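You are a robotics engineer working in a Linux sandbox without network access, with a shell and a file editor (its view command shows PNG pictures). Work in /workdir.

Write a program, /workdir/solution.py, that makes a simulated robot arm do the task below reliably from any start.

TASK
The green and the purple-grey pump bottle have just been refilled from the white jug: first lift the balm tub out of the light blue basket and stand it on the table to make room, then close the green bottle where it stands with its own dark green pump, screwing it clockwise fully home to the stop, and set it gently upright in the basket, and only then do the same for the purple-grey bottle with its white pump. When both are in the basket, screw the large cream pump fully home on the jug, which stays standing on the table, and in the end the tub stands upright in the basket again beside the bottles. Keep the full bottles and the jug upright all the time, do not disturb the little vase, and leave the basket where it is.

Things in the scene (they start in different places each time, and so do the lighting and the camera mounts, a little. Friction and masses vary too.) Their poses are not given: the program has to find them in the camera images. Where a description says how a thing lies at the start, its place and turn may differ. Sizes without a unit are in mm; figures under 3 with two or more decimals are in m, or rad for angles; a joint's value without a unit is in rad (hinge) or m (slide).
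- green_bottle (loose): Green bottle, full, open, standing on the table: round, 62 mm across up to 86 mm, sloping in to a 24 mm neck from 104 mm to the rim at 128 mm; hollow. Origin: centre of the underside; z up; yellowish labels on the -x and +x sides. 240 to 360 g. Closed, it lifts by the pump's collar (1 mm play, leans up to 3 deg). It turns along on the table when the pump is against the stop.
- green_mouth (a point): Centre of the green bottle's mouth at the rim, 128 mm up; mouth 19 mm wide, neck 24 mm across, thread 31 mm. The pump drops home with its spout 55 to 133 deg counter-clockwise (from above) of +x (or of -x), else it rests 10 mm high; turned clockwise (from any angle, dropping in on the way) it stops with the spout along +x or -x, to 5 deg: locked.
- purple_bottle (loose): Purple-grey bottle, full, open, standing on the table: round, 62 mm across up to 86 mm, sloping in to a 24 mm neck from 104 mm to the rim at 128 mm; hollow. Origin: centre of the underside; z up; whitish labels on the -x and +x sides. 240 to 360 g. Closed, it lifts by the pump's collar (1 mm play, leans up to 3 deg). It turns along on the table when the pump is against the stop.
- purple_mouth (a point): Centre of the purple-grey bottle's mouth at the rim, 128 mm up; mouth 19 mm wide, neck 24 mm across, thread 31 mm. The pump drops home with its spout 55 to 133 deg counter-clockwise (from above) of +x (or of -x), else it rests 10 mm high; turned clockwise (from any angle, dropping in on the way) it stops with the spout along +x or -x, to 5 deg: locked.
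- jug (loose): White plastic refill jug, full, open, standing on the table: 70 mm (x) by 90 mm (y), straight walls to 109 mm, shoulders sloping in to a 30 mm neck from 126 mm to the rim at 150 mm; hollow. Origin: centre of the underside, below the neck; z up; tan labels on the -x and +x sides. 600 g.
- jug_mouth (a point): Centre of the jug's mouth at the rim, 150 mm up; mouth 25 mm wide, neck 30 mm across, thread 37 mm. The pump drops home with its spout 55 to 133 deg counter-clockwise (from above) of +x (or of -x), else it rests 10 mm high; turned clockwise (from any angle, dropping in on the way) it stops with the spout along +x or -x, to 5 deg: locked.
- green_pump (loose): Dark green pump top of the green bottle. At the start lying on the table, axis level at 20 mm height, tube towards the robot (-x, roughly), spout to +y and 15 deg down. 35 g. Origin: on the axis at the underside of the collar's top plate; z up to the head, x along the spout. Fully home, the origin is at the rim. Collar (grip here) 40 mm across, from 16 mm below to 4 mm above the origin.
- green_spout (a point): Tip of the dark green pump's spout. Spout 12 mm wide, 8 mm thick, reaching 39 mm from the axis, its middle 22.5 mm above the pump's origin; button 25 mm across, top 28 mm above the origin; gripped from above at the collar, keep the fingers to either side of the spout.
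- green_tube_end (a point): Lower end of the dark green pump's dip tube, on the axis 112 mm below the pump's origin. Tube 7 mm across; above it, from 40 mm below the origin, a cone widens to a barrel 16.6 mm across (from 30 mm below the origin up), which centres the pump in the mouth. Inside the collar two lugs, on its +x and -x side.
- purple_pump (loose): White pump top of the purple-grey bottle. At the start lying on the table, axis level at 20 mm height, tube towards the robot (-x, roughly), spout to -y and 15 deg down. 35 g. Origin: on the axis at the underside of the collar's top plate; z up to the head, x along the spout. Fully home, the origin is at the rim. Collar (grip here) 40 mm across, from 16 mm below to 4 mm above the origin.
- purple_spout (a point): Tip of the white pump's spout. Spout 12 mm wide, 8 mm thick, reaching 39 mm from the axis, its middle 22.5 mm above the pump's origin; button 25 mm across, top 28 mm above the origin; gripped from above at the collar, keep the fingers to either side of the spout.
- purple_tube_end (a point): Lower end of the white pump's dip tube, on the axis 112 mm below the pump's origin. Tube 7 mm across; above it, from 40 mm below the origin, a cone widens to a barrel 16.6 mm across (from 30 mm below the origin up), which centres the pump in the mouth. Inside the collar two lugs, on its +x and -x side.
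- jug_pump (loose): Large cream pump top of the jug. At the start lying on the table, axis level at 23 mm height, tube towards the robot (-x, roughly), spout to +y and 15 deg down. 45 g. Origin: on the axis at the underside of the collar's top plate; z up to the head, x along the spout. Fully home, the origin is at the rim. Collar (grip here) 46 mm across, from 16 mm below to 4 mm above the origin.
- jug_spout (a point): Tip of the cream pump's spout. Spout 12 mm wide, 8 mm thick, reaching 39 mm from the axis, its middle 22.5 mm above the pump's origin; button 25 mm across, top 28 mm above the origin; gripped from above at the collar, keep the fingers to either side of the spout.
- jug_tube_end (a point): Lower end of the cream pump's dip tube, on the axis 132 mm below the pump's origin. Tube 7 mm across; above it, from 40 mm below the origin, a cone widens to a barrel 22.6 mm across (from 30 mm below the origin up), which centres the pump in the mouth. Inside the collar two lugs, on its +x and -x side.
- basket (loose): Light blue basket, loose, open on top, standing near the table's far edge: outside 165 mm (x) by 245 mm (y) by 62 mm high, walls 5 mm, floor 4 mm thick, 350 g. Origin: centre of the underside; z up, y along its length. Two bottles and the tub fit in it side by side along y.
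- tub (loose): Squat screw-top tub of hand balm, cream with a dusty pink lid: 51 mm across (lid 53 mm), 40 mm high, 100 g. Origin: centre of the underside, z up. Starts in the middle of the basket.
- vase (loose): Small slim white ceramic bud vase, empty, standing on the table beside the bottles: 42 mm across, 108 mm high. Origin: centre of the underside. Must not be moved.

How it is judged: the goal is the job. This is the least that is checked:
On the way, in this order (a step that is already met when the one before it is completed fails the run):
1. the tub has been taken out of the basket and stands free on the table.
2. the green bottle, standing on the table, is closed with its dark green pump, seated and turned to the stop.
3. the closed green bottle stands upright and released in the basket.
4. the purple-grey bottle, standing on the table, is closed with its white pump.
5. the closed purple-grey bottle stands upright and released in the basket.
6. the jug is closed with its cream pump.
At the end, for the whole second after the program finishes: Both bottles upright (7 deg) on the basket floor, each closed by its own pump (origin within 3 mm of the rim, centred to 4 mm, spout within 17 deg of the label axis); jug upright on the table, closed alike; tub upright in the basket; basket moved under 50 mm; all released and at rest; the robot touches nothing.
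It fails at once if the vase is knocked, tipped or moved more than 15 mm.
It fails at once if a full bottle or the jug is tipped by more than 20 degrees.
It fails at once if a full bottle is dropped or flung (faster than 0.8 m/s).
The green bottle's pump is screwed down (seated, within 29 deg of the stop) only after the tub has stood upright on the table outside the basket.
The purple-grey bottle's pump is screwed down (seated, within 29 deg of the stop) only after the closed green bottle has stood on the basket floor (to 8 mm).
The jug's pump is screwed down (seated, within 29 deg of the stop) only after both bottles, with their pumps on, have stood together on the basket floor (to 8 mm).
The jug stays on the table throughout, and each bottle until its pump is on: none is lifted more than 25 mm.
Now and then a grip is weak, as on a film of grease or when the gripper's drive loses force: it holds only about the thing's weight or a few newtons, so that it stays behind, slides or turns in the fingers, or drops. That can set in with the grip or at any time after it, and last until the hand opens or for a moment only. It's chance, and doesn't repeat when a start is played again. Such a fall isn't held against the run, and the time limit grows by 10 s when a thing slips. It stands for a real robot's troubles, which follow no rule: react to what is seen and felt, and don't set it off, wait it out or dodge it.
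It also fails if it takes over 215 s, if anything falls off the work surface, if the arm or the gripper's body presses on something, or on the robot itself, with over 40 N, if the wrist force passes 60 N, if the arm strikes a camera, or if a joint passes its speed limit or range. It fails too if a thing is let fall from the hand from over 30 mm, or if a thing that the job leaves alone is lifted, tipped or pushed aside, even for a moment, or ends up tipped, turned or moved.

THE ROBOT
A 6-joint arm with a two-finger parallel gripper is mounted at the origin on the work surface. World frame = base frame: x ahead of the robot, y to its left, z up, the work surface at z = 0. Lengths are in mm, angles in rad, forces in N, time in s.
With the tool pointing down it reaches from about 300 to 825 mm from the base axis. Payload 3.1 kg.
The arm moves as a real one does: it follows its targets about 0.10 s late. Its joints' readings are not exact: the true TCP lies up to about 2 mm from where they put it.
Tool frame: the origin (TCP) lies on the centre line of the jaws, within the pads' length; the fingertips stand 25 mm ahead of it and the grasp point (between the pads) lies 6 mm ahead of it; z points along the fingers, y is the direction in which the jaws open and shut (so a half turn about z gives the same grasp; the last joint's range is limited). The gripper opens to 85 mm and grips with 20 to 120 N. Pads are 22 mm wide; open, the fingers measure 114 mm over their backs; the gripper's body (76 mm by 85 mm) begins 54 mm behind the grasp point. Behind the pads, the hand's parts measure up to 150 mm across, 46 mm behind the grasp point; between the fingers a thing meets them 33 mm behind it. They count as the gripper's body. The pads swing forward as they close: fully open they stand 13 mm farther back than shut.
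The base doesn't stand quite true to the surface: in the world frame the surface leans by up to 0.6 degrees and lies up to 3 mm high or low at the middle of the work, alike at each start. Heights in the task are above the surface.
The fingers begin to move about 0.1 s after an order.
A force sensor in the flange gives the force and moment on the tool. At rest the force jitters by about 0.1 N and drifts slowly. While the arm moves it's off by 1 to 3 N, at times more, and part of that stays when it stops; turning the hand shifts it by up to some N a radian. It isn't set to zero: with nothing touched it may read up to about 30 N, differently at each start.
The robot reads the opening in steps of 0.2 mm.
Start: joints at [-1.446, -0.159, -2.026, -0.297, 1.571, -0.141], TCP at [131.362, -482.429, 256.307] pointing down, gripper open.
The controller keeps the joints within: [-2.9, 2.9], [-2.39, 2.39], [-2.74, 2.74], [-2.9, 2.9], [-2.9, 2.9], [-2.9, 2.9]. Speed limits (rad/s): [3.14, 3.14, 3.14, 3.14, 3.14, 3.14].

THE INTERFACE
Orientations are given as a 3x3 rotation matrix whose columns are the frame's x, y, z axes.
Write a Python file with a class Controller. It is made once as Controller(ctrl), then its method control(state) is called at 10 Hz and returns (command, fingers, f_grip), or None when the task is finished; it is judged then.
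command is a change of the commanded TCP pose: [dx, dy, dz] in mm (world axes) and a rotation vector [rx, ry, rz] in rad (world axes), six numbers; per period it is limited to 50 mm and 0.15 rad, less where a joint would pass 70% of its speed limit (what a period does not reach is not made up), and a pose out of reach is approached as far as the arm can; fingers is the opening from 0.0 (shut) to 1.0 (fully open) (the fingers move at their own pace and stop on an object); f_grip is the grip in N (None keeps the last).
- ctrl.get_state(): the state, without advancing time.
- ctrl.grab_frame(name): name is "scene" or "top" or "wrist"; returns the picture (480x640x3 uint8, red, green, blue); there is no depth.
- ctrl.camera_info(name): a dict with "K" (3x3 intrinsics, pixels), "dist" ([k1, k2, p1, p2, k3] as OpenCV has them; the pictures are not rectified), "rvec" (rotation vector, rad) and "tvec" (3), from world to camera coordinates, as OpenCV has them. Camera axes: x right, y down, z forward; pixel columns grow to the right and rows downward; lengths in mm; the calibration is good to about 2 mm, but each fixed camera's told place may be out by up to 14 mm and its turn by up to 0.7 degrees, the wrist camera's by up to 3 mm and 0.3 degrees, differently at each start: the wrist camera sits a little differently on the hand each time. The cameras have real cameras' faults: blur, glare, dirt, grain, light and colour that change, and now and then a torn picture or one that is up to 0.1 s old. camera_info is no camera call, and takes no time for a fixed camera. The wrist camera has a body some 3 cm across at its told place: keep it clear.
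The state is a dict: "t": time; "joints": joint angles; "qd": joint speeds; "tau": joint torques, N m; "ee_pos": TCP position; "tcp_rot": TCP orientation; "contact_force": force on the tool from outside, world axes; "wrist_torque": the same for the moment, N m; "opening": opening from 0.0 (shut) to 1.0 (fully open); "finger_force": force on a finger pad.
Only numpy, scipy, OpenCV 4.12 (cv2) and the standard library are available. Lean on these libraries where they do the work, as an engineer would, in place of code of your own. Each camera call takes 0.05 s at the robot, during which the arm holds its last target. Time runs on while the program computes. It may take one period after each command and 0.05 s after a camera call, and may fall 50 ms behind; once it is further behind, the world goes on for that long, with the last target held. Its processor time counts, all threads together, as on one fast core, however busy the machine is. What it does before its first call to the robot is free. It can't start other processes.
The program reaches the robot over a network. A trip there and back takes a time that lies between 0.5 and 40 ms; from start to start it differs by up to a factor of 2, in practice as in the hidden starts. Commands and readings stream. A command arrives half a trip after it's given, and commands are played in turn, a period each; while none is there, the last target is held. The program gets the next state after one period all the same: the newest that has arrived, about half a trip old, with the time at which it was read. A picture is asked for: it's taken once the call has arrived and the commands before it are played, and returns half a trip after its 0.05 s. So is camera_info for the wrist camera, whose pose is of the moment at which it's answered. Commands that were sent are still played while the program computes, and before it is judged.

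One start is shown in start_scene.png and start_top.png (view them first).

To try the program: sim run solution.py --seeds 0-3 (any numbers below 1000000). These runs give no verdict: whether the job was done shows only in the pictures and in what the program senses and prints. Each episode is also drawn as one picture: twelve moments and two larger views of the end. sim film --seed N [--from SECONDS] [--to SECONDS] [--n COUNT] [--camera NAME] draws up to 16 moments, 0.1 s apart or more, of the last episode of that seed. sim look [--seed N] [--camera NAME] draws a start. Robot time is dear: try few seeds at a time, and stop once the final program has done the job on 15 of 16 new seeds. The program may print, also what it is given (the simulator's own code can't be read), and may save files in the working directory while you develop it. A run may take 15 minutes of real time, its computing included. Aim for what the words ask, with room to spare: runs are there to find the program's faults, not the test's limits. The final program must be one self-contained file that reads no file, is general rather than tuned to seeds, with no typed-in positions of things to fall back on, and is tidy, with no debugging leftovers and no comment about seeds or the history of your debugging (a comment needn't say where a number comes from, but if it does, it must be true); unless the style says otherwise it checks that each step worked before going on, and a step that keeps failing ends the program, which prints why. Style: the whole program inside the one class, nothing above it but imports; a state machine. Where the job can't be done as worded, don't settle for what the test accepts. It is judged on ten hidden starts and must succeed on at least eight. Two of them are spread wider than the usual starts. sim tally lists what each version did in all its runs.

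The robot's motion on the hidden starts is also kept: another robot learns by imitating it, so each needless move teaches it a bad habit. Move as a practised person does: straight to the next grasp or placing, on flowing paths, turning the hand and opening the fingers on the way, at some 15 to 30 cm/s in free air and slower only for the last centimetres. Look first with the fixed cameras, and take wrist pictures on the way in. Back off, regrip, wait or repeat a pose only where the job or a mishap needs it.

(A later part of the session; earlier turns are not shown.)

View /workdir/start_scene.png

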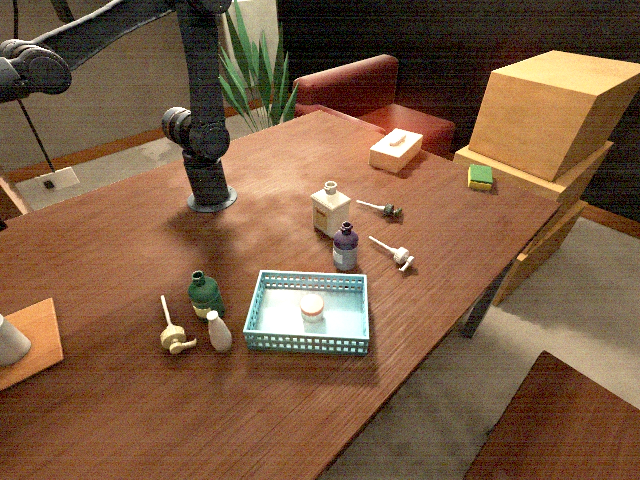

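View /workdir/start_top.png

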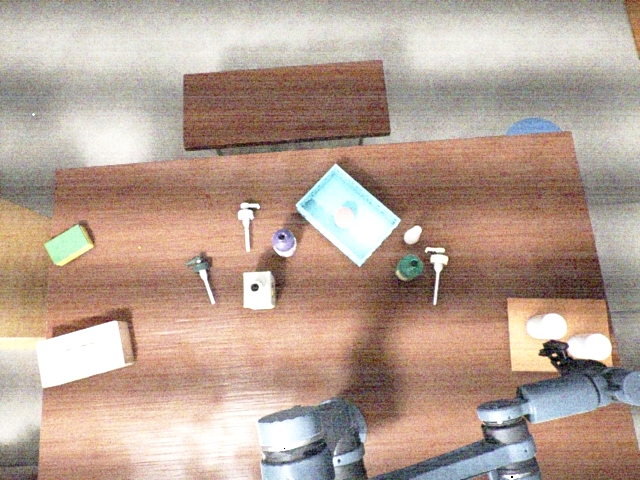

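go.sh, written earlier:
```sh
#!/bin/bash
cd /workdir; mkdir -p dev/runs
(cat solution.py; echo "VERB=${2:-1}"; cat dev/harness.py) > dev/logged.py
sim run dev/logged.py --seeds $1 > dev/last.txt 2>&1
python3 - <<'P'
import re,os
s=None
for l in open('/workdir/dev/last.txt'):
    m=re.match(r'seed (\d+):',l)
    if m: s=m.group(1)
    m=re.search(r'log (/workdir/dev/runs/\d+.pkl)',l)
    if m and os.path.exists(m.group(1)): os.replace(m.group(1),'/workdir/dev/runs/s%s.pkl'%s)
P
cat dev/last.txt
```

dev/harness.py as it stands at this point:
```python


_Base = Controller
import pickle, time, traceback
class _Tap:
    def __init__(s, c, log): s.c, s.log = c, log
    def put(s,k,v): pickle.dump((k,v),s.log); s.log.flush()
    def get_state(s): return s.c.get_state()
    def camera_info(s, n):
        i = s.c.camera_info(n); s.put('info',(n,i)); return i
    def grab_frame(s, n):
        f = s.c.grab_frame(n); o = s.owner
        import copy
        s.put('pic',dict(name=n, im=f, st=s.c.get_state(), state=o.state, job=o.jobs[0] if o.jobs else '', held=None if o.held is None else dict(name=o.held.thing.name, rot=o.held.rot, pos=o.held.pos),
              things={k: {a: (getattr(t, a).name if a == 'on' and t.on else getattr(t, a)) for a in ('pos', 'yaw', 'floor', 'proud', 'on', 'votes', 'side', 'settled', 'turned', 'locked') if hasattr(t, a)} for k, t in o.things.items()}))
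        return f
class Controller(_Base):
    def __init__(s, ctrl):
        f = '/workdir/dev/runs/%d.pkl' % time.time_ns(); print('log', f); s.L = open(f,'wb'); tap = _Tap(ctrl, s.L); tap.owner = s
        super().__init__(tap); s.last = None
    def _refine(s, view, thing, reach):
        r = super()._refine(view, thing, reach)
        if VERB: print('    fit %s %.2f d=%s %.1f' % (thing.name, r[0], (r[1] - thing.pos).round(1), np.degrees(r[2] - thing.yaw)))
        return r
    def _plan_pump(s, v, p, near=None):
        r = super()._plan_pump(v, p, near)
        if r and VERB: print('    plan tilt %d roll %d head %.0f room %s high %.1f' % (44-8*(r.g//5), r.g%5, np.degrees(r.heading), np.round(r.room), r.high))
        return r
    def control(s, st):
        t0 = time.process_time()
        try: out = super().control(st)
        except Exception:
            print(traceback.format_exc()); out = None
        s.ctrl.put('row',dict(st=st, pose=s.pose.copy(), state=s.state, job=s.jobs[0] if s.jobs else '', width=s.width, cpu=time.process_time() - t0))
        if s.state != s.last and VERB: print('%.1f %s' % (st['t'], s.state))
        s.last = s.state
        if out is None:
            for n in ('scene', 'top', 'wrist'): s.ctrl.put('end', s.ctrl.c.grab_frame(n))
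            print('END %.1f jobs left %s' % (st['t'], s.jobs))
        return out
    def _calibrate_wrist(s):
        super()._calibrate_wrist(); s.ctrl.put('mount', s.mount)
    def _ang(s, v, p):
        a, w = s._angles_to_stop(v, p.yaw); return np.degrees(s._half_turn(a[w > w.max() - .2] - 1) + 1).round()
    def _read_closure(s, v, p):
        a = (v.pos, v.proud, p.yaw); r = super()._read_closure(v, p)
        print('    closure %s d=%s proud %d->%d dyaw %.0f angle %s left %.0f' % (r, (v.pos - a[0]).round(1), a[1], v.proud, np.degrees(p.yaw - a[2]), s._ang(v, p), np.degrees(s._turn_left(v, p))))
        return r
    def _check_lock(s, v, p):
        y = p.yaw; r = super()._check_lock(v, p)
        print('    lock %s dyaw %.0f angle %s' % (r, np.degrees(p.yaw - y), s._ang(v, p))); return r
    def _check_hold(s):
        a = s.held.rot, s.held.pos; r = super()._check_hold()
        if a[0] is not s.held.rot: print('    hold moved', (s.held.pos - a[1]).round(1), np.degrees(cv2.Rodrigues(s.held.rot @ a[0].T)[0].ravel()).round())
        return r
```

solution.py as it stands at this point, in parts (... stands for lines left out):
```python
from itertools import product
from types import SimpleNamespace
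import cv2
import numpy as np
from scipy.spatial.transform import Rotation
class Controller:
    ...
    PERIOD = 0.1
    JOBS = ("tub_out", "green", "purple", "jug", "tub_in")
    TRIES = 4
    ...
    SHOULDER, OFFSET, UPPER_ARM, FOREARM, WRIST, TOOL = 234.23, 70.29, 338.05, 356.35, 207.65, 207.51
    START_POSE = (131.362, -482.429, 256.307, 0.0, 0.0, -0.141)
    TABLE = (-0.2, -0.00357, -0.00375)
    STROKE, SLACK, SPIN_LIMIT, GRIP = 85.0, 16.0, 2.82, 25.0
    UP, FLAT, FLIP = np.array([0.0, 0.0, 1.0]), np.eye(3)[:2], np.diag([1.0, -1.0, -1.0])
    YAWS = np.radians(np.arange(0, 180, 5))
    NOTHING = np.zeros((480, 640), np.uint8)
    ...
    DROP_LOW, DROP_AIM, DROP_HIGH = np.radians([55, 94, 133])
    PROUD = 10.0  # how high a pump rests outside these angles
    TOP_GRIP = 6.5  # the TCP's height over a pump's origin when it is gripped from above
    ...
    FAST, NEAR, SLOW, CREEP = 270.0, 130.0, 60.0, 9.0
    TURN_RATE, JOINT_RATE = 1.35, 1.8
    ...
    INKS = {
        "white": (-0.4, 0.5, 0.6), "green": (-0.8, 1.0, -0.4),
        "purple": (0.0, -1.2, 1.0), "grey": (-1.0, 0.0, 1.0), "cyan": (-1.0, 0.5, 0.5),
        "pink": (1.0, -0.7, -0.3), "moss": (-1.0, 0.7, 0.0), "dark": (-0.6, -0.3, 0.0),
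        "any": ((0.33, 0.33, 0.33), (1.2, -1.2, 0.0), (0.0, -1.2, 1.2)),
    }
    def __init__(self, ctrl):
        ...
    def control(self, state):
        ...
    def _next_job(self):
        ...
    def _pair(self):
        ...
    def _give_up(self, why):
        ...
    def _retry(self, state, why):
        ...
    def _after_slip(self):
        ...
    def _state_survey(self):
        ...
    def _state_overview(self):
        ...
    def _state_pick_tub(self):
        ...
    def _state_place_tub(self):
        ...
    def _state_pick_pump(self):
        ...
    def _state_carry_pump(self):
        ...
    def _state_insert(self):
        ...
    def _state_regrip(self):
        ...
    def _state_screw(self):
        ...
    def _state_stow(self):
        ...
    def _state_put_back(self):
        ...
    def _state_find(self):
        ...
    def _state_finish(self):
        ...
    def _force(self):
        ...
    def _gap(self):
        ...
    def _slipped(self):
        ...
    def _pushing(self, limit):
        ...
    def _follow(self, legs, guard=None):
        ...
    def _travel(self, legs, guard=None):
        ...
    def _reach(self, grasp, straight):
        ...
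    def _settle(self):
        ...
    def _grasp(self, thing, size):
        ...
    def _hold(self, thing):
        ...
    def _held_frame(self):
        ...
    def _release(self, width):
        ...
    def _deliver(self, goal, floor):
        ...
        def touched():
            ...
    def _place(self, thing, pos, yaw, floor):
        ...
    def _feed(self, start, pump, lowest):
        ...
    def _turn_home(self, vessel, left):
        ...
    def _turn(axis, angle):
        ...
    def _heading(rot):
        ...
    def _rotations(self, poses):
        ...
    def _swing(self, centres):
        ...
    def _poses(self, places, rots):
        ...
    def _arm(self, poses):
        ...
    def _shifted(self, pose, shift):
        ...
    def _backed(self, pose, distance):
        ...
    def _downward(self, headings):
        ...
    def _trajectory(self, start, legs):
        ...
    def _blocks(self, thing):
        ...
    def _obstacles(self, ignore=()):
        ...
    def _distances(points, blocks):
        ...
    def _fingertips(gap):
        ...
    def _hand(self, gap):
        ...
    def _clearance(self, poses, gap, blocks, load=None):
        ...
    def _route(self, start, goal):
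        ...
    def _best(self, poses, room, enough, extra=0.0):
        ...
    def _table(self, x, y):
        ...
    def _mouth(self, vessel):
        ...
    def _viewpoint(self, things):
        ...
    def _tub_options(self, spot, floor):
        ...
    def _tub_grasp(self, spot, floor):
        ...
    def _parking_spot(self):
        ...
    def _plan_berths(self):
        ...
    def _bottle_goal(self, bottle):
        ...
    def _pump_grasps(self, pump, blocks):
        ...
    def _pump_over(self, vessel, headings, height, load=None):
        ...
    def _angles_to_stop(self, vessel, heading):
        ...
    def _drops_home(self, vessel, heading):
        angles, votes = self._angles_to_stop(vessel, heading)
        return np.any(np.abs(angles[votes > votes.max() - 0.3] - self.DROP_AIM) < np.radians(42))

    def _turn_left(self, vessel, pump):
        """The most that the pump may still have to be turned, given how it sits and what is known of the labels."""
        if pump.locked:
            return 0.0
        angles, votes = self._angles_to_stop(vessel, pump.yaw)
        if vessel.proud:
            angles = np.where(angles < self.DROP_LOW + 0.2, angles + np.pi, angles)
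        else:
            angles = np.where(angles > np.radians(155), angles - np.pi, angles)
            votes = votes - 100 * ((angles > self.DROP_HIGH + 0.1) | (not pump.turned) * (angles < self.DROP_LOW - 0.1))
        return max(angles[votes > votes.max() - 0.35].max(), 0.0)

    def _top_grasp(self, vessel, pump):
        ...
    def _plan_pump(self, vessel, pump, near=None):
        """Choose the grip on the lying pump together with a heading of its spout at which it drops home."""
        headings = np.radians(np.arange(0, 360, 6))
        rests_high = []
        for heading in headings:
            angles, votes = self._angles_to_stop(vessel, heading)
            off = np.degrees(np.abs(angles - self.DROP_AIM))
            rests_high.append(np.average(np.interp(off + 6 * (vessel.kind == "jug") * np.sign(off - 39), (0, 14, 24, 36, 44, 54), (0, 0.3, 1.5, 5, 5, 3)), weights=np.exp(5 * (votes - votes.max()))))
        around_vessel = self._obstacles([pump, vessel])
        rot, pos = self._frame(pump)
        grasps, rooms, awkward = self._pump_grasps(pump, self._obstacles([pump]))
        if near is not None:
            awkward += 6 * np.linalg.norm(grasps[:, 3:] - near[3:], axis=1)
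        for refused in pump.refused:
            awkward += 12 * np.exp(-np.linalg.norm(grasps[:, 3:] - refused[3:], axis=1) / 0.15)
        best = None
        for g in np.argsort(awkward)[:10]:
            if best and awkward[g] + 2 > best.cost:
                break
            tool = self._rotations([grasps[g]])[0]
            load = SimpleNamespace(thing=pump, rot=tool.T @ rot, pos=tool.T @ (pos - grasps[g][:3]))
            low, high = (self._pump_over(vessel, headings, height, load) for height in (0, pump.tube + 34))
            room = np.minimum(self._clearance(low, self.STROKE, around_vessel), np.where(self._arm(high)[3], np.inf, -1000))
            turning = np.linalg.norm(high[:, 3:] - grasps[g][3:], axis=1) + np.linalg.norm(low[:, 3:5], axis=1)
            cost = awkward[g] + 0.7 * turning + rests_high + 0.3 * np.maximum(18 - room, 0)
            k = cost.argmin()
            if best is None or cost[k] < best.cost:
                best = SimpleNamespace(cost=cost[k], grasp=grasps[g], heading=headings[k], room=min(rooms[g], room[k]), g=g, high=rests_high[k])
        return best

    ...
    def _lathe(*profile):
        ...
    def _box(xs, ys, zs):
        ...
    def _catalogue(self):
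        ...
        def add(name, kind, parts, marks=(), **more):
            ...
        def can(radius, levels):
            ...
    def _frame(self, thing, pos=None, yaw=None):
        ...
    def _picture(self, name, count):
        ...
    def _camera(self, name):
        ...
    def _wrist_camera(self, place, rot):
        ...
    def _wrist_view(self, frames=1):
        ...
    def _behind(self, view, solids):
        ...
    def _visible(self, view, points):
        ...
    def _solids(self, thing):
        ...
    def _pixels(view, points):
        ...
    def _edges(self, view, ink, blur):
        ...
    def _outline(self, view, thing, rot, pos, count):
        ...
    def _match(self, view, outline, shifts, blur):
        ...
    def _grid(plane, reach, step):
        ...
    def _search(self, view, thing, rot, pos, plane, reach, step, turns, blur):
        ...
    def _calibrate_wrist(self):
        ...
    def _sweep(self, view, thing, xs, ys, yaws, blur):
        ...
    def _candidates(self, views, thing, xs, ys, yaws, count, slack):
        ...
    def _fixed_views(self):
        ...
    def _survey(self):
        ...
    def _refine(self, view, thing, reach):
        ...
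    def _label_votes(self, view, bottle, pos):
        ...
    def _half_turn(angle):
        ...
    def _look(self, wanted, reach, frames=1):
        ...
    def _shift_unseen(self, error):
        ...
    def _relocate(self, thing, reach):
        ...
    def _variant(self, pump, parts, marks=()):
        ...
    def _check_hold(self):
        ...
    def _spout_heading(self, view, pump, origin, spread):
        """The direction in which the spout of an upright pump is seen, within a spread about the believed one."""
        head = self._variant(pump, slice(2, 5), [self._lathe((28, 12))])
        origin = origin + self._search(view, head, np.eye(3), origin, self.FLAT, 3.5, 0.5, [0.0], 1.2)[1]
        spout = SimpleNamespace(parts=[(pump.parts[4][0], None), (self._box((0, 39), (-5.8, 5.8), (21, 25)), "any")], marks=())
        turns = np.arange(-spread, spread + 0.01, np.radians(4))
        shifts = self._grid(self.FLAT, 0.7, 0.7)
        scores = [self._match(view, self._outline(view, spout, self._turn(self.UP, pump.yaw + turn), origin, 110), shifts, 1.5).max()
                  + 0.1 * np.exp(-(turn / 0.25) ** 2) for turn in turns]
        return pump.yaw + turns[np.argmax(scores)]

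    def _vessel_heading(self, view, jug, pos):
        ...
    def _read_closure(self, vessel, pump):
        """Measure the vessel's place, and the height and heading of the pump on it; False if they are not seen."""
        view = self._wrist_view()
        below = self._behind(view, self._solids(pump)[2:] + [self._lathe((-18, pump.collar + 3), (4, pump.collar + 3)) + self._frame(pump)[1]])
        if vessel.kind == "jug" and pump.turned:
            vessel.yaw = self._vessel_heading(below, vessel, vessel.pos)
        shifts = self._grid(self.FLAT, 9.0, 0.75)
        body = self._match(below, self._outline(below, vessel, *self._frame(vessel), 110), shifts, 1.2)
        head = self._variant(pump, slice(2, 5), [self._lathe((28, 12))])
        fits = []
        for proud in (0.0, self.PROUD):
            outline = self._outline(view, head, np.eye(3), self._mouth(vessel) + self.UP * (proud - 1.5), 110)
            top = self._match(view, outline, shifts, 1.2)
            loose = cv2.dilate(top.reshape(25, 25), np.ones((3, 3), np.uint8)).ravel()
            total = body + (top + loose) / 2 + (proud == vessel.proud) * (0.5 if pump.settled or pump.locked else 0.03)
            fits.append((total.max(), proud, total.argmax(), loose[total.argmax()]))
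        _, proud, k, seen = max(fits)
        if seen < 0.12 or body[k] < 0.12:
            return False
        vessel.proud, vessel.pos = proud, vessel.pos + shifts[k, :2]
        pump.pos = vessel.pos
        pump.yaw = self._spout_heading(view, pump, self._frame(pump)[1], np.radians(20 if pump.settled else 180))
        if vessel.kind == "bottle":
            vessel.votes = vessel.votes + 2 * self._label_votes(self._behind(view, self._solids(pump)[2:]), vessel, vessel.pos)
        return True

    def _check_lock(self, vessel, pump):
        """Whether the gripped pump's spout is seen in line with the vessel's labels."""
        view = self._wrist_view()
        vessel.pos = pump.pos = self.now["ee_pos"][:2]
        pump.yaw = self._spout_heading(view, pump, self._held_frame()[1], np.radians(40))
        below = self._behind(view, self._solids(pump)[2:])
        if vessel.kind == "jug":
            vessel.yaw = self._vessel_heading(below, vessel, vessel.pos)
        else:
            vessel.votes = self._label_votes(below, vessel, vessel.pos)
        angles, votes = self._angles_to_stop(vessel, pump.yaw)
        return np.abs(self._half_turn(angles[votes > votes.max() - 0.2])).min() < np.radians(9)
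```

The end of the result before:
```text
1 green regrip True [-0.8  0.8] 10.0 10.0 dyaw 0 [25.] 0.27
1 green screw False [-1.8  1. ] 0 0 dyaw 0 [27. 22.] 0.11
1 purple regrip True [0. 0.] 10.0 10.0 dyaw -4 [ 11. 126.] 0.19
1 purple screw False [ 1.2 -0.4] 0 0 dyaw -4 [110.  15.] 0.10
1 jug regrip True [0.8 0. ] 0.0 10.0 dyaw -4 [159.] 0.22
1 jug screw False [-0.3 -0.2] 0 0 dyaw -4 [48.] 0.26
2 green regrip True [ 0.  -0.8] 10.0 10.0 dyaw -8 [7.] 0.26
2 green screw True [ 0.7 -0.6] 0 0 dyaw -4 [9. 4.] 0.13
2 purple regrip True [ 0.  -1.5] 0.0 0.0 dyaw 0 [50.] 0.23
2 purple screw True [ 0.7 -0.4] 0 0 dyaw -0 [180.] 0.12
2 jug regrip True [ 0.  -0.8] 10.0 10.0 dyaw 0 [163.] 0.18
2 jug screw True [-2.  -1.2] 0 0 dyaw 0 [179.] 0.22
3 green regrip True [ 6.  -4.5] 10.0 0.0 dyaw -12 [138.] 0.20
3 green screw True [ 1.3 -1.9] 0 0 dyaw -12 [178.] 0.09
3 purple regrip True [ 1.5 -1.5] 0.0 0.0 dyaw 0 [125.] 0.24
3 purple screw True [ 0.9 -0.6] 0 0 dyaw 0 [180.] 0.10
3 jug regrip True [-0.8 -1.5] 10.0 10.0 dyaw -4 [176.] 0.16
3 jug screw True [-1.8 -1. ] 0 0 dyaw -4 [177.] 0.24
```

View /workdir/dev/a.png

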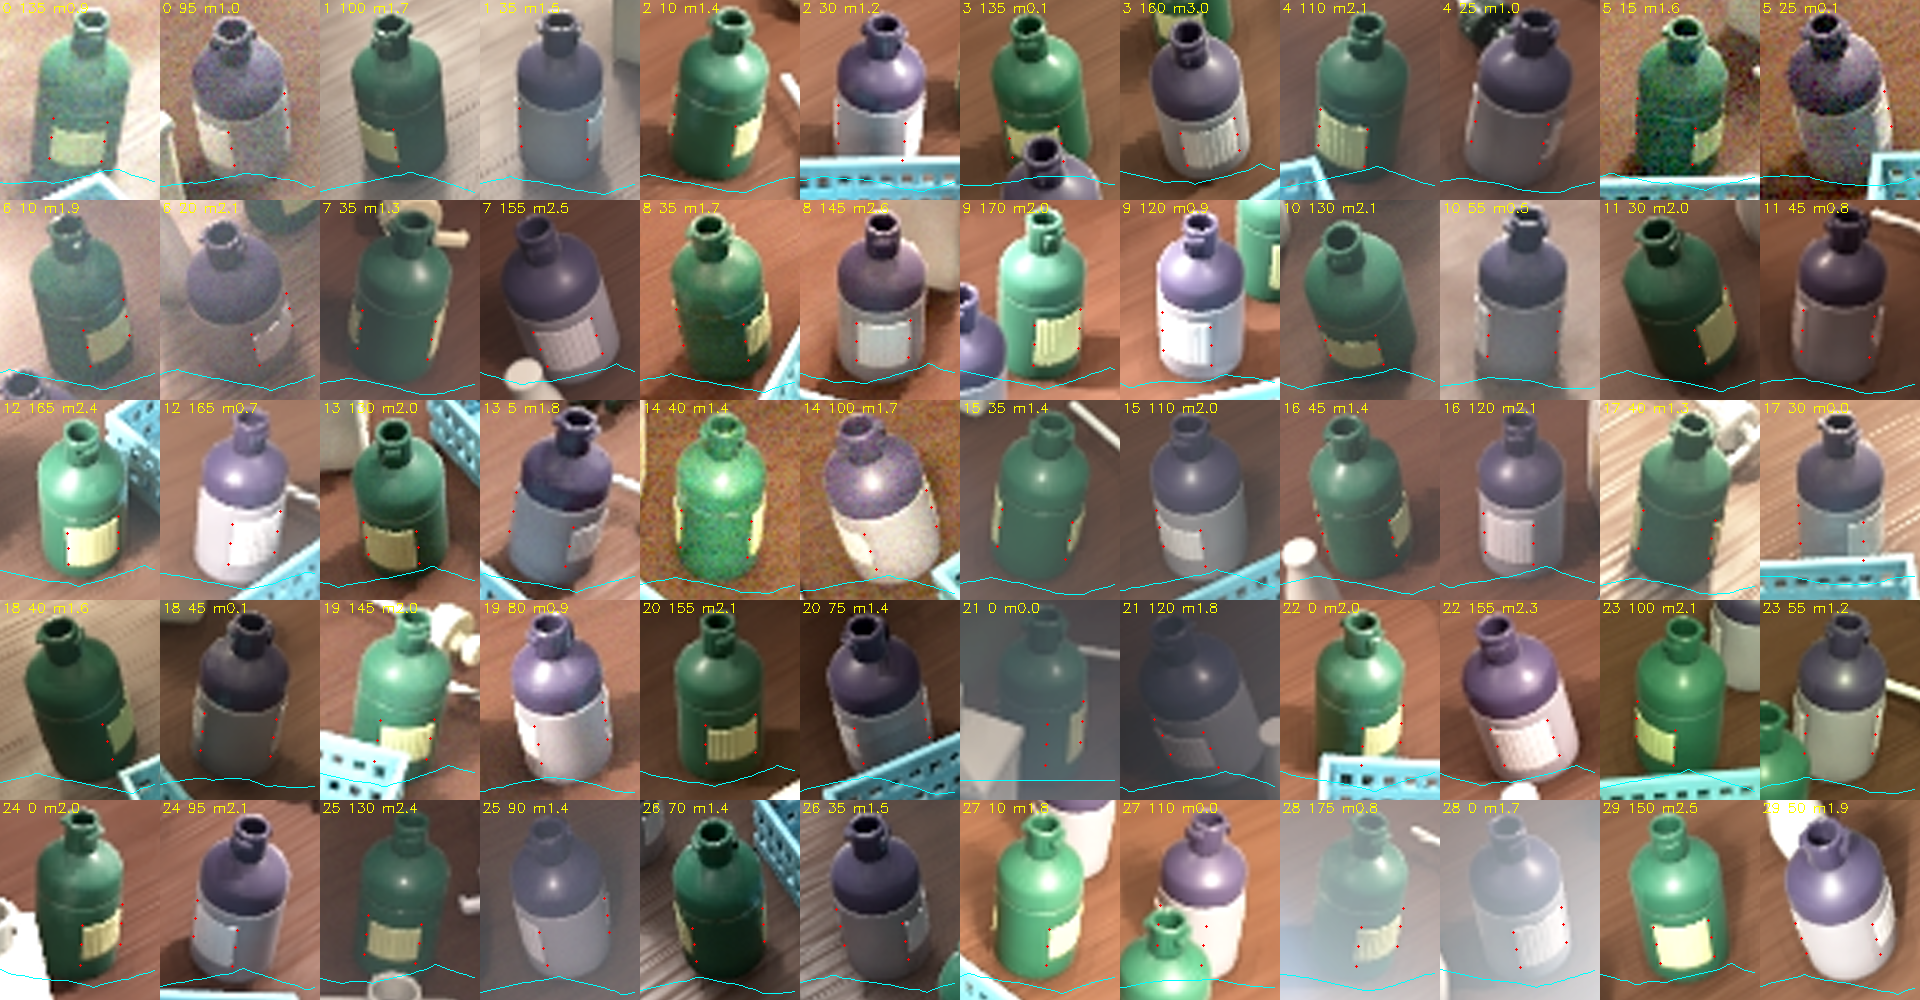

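```bash
cd /workdir; python3 - <<'E'
s=open('solution.py').read()
def rep(a,b):
    global s
    assert a in s,a
    s=s.replace(a,b)
rep('votes > votes.max() - 0.3]','votes > votes.max() - 0.5]'); rep('votes > votes.max() - 0.35]','votes > votes.max() - 0.7]'); rep('np.exp(5 * (votes','np.exp(3 * (votes')
rep('return pump.yaw + turns[np.argmax(scores)]','return pump.yaw + turns[np.argmax(scores)], max(scores)')
rep('np.radians(20 if pump.settled else 180))','np.radians(24 if pump.settled else 180))[0]')
rep('''        pump.yaw = self._spout_heading(view, pump, self._held_frame()[1], np.radians(40))
''','''        pump.yaw, seen = self._spout_heading(view, pump, self._held_frame()[1], np.radians(48))
        self.dbg = seen
''')
rep('return np.abs(self._half_turn(angles[votes > votes.max() - 0.2])).min() < np.radians(9)','return seen > 0.2 and np.abs(self._half_turn(angles[votes > votes.max() - 0.5])).min() < np.radians(11)')
open('solution.py','w').write(s)
E
sed -i "s/print('    lock %s dyaw %.0f angle %s' % (r, /print('    lock %s %.2f dyaw %.0f angle %s' % (r, s.dbg, /" dev/harness.py; time dev/go.sh 0,1,4,5
```

```text
seed 0: ran (34.14 s, 3.67 s of it while the program computed)
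  peaks (forces smoothed over 0.04 s; joint_speed as a share of its limit): {'wrist_N': 9.13, 'joint_speed': 0.52}
  printed:
    log /workdir/dev/runs/1799222052779287076.pkl
    0.0 survey
    2.2 overview
        fit green 0.78 d=[-10.   -2.5] 0.0
        fit purple 0.72 d=[4.5 2.5] 0.0
        fit jug 0.45 d=[5.5 2.5] 0.0
        fit basket 0.77 d=[-3.   4.5] 0.8
        fit green_pump 0.66 d=[-1.5  2. ] 0.8
        fit jug_pump 0.60 d=[3.5 4. ] 1.5
    5.0 pick_tub
        fit tub 0.80 d=[1.5 0. ] 0.0
        fit basket 0.68 d=[ 4.  -2.5] 0.0
        fit green_pump 0.56 d=[-4.  -2.5] -0.8
    8.9 place_tub
        plan tilt 28 roll 0 head 24 room 21.0 high 1.5
    12.2 pick_pump
        fit green_pump 0.69 d=[ 2.5 -1.5] 0.0
        fit purple_pump 0.46 d=[-9.5 -5. ] 2.3
        plan tilt 28 roll 0 head 24 room 26.0 high 1.5
    16.2 carry_pump
    19.1 insert
        hold moved [-0. -0. 12.] [-0. 16.  0.]
    23.6 regrip
        closure False d=[0. 0.] proud 10->10 dyaw 0 angle [124.  69.] left 129
    25.7 s, regrip: cannot see the green_pump on the green; going on with find
    25.7 find
        fit green_pump 0.32 d=[-0.5  0. ] 0.0
        fit green_pump 0.30 d=[-1.5 -1. ] 0.8
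        fit green_pump 0.24 d=[ 2.  -1.5] 1.5
        fit green_pump 0.26 d=[ 0.5 -1. ] 0.8
        fit green_pump 0.30 d=[4. 5.] -3.7
        fit green_pump 0.33 d=[0.5 5. ] -3.7
        fit green_pump 0.30 d=[ 1.  -1.5] 0.8
        fit green_pump 0.30 d=[ 0.5 -1. ] 0.0
    26.8 s, find: cannot find the green_pump; going on with find
        fit green_pump 0.29 d=[ 6.5 -0.5] 1.5
        fit green_pump 0.29 d=[ 6.  -1.5] 2.3
        fit green_pump 0.35 d=[-3.5  1.5] 2.2
        fit green_pump 0.30 d=[-2.   0.5] 0.8
        fit green_pump 0.18 d=[-12.   -6.5] 2.3
        fit green_pump 0.31 d=[ 1.5 -2. ] 1.5
        fit green_pump 0.25 d=[-2.5 -7. ] -0.8
        fit green_pump 0.28 d=[-3.   6.5] -2.3
    28.2 s, find: cannot find the green_pump; going on with find
        fit green_pump 0.29 d=[5. 0.] 1.5
        fit green_pump 0.31 d=[-0.5 -1. ] 1.5
        fit green_pump 0.27 d=[-6.  6.] -2.2
        fit green_pump 0.34 d=[2.5 5.5] -2.2
        fit green_pump 0.33 d=[9. 5.] -3.0
        fit green_pump 0.34 d=[7.5 5. ] -3.0
        fit green_pump 0.26 d=[1.5 0.5] 0.8
        fit green_pump 0.26 d=[ 0.5 -1. ] 0.0
    29.8 s, find: cannot find the green_pump; going on with find
        fit green_pump 0.29 d=[4.5 2. ] -0.8
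        fit green_pump 0.31 d=[-0.5  1.5] -0.8
        fit green_pump 0.24 d=[2.5 2.5] 0.0
        fit green_pump 0.36 d=[2.5 6. ] -3.0
        fit green_pump 0.02 d=[-12.5  -3.5] -6.7
        fit green_pump 0.05 d=[-12.5  -3.5] -6.7
        fit green_pump 0.33 d=[8.5 6.5] -3.7
        fit green_pump 0.34 d=[7.5 6.5] -3.7
    Stopped at 31.6 s in find: cannot find the green_pump; the step has failed 4 times
    31.6 done
    END 31.6 jobs left ['green', 'purple', 'jug', 'tub_in']
seed 1: ran (82.29 s, 2.91 s of it while the program computed)
  peaks (forces smoothed over 0.04 s; joint_speed as a share of its limit): {'wrist_N': 13.27, 'joint_speed': 0.59}
  printed:
    log /workdir/dev/runs/1799222052730929763.pkl
    0.0 survey
    2.9 overview
        fit green 0.70 d=[  5.  -10.5] 0.0
        fit purple 0.76 d=[-1.  -0.5] 0.0
        fit jug 0.62 d=[-2.  0.] 0.8
    5.8 pick_tub
        fit tub 0.88 d=[2.  2.5] 0.0
        fit basket 0.77 d=[5.  2.5] 0.8
    9.9 place_tub
        plan tilt 28 roll 0 head 186 room 15.0 high 0.5
    13.8 pick_pump
        fit green_pump 0.64 d=[-3. -4.] 1.5
        plan tilt 28 roll 0 head 186 room 17.0 high 0.5
    17.5 carry_pump
    20.3 insert
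    23.9 regrip
        closure True d=[-0.8 -0.8] proud 0->0 dyaw 0 angle [81.] left 116
    28.1 screw
        lock True 0.30 dyaw -0 angle [ 1. -4.]
    30.4 stow
        plan tilt 36 roll 0 head 144 room 34.0 high 0.6
    34.3 pick_pump
        fit purple_pump 0.49 d=[-4.5  0.5] 1.5
        fit jug_pump 0.26 d=[-6.   0.5] -0.7
        plan tilt 36 roll 0 head 144 room 32.0 high 0.6
    38.7 carry_pump
    42.0 insert
        hold moved [2. 0. 6.] [ 0. 11.  0.]
    46.3 regrip
        closure False d=[0. 0.] proud 10->10 dyaw 0 angle [109.] left 114
    48.9 s, regrip: cannot see the purple_pump on the purple; going on with find
    48.9 find
        fit purple_pump 0.08 d=[-5. -4.] 7.5
        fit purple_pump 0.10 d=[-5. 11.] 6.7
        fit purple_pump 0.22 d=[ 0.  -2.5] 0.8
        fit purple_pump 0.15 d=[ -6.5 -10. ] -4.5
        fit purple_pump 0.21 d=[8.  7.5] -3.0
        fit purple_pump 0.21 d=[9.  7.5] -2.2
        fit purple_pump 0.20 d=[0.5 1.5] 0.8
        fit purple_pump 0.25 d=[  0.  -12.5] 0.0
    50.1 s, find: cannot find the purple_pump; going on with find
        fit purple_pump 0.36 d=[-2.  0.] -3.0
        fit purple_pump 0.32 d=[-7.  -6.5] -5.2
        fit purple_pump 0.25 d=[8. 5.] 3.0
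        fit purple_pump 0.24 d=[5.5 1.5] 3.0
        fit purple_pump 0.11 d=[0. 6.] 6.7
        fit purple_pump 0.14 d=[-8.  10.5] 6.0
        fit purple_pump 0.22 d=[3. 0.] -4.5
        fit purple_pump 0.17 d=[3.  2.5] -4.5
        plan tilt 28 roll 4 head 138 room 12.0 high 0.3
    51.5 pick_pump
        fit purple_pump 0.31 d=[ 7. 10.] -2.3
        plan tilt 28 roll 4 head 138 room 4.0 high 0.3
    56.0 carry_pump
    58.6 insert
        hold moved [ 6. -0. 10.] [-0. 17.  0.]
    63.9 s, insert: the purple_pump stuck 19 mm over the rim; going on with insert
    64.1 s, insert: the purple_pump has turned in the fingers; going on with put_back
    64.1 put_back
        plan tilt 28 roll 4 head 138 room 4.0 high 0.3
    68.7 pick_pump
        fit purple_pump 0.33 d=[-3.5 -6.5] -2.3
        plan tilt 28 roll 0 head 144 room 6.0 high 0.6
    71.6 carry_pump
    74.2 insert
        hold moved [5. 0. 9.] [ 0. 17. -0.]
    80.5 s, insert: the purple_pump stuck 19 mm over the rim; going on with insert
    Stopped at 80.7 s in insert: the purple_pump has turned in the fingers; the step has failed 4 times
    80.7 done
    END 80.7 jobs left ['purple', 'jug', 'tub_in']
seed 4: ran (72.37 s, 2.59 s of it while the program computed)
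  peaks (forces smoothed over 0.04 s; joint_speed as a share of its limit): {'wrist_N': 12.14, 'joint_speed': 0.59}
  printed:
    log /workdir/dev/runs/1799222052786170248.pkl
    0.0 survey
    2.9 overview
        fit green 0.77 d=[9.5 1. ] 0.0
        fit purple 0.76 d=[-4.  3.] 0.0
        fit jug 0.60 d=[ 3.5 -5.5] 0.0
        fit basket 0.84 d=[-3.   1.5] 0.8
        fit green_pump 0.70 d=[-8.5  1.5] 0.7
        fit jug_pump 0.81 d=[ 6.5 -1.5] 2.2
        fit vase 0.89 d=[ 2.5 -2. ] 0.0
    5.8 pick_tub
        fit tub 0.88 d=[5.  1.5] 0.0
        fit basket 0.76 d=[ 3.  -3.5] 0.0
    9.8 place_tub
        plan tilt 28 roll 0 head 24 room 14.0 high 0.0
    13.2 pick_pump
        fit green_pump 0.62 d=[ 3.5 -1. ] 0.7
        fit purple_pump 0.78 d=[-4.5 -0.5] 0.7
        plan tilt 28 roll 0 head 24 room 12.0 high 0.0
    17.3 carry_pump
    19.8 insert
        hold moved [-2.  0.  4.] [ 0. -4.  0.]
    24.1 regrip
        closure True d=[ 2.2 -0.8] proud 0->0 dyaw 4 angle [98.] left 98
    27.9 screw
        lock True 0.35 dyaw 16 angle [2.]
    30.0 stow
    32.9 s, stow: the green did not touch down as expected; going on with find
    32.9 find
        fit green 0.54 d=[-1.5 -1.5] 0.0
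        fit green 0.27 d=[ 7.5 -2.5] 0.0
        fit green 0.22 d=[7. 1.] 0.0
        fit green 0.19 d=[-6.  4.] 0.0
    34.2 regrip
        closure True d=[-0.8  1.5] proud 0->0 dyaw 0 angle [1.] left 0
    36.9 stow
        plan tilt 36 roll 2 head 324 room 35.0 high 1.2
    39.7 pick_pump
        fit purple_pump 0.45 d=[-1.5 -2. ] -0.7
        plan tilt 36 roll 2 head 324 room 35.0 high 1.2
    44.6 carry_pump
    47.1 insert
    48.6 s, insert: the purple_pump stuck 106 mm over the rim; going on with insert
    52.7 regrip
        closure True d=[ 4.5 -2.2] proud 0->0 dyaw -4 angle [110. 105.] left 110
    56.7 screw
        lock False 0.11 dyaw 12 angle [8.]
    59.5 s, screw: the purple_pump is not at the stop; going on with regrip
    59.5 regrip
        closure True d=[-0.8  0. ] proud 0->0 dyaw -8 angle [0.] left 0
    62.2 screw
        lock False 0.10 dyaw 8 angle [9.]
    63.3 s, screw: the purple_pump is not at the stop; going on with regrip
    63.3 regrip
        closure True d=[0. 0.] proud 0->0 dyaw -8 angle [1.] left 1
    65.9 screw
        lock False 0.10 dyaw 0 angle [1.]
    67.1 s, screw: the purple_pump is not at the stop; going on with regrip
    67.1 regrip
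        closure True d=[-0.8  0. ] proud 0->0 dyaw 0 angle [1.] left 1
    69.7 screw
        lock False 0.08 dyaw 0 angle [1.]
    Stopped at 70.8 s in screw: the purple_pump is not at the stop; the step has failed 4 times
    70.8 done
    END 70.8 jobs left ['purple', 'jug', 'tub_in']
seed 5: ran (45.76 s, 1.56 s of it while the program computed)
  peaks (forces smoothed over 0.04 s; joint_speed as a share of its limit): {'wrist_N': 17.89, 'joint_speed': 0.62}
  printed:
    log /workdir/dev/runs/1799222052923576344.pkl
    0.0 survey
    2.0 overview
        fit green 0.80 d=[1.5 3. ] 0.0
        fit purple 0.78 d=[-1.5 -3.5] 0.0
        fit jug 0.65 d=[-4.   2.5] 0.7
    4.9 pick_tub
        fit tub 0.88 d=[1.5 3. ] 0.0
        fit basket 0.78 d=[6.5 3.5] 0.8
        fit purple_pump 0.70 d=[-4.5  1. ] 0.0
    8.8 place_tub
        plan tilt 36 roll 2 head 108 room 16.0 high 0.3
    12.1 pick_pump
        fit green_pump 0.59 d=[-1.5  1.5] 0.8
        plan tilt 36 roll 2 head 108 room 15.0 high 0.3
    15.9 carry_pump
    18.8 insert
        hold moved [-1.  0. 11.] [ 0. 11. -0.]
    22.4 s, insert: the green_pump stuck 57 mm over the rim; going on with insert
    26.2 regrip
        closure False d=[0. 0.] proud 10->10 dyaw 0 angle [103.  98.] left 113
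    28.2 s, regrip: cannot see the green_pump on the green; going on with find
    28.2 find
        fit green_pump 0.32 d=[ 5.5 -7. ] 3.7
        fit green_pump 0.34 d=[ 5.5 -9.5] 6.0
        fit green_pump 0.33 d=[-1.  1.] -1.5
        fit green_pump 0.35 d=[0.  0.5] -0.8
        fit green_pump 0.31 d=[-12.   -6.5] -4.5
        fit green_pump 0.33 d=[-11.5  -6. ] -4.5
        fit green_pump 0.38 d=[-4.   0.5] 3.0
        fit green_pump 0.32 d=[ 4.  -3.5] -3.0
        plan tilt 12 roll 0 head 6 room -1.0 high 3.0
    29.4 pick_pump
        fit green_pump 0.35 d=[-2.5  5.5] -4.5
        plan tilt 12 roll 0 head 6 room -0.0 high 3.0
    33.5 s, pick_pump: no firm grip on the green_pump; going on with pick_pump
        plan tilt 12 roll 0 head 6 room -0.0 high 3.0
        fit green_pump 0.33 d=[7.  0.5] -3.7
        plan tilt 12 roll 0 head 6 room -3.0 high 3.0
    37.1 s, pick_pump: no firm grip on the green_pump; going on with pick_pump
        plan tilt 12 roll 0 head 6 room -3.0 high 3.0
        fit green_pump 0.36 d=[ 3.5 -1.5] -3.0
        plan tilt 12 roll 0 head 6 room -2.0 high 3.0
    40.7 s, pick_pump: no firm grip on the green_pump; going on with pick_pump
        plan tilt 12 roll 0 head 6 room -2.0 high 3.0
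        fit green_pump 0.33 d=[ 4.  -1.5] -3.7
        fit purple_pump 0.80 d=[ 1.5 -1.5] -0.8
        plan tilt 12 roll 0 head 6 room -2.0 high 3.0
    Stopped at 44.2 s in pick_pump: no firm grip on the green_pump; the step has failed 4 times
    44.2 done
    END 44.2 jobs left ['green', 'purple', 'jug', 'tub_in']
seed 0 drawn, picture: /workdir/pics/film_42_0.png
seed 1 drawn, picture: /workdir/pics/film_42_1.png
seed 4 drawn, picture: /workdir/pics/film_42_4.png
seed 5 drawn, picture: /workdir/pics/film_42_5.png
4 run

real	5m48.593s
user	0m0.141s
sys	0m0.050s
```

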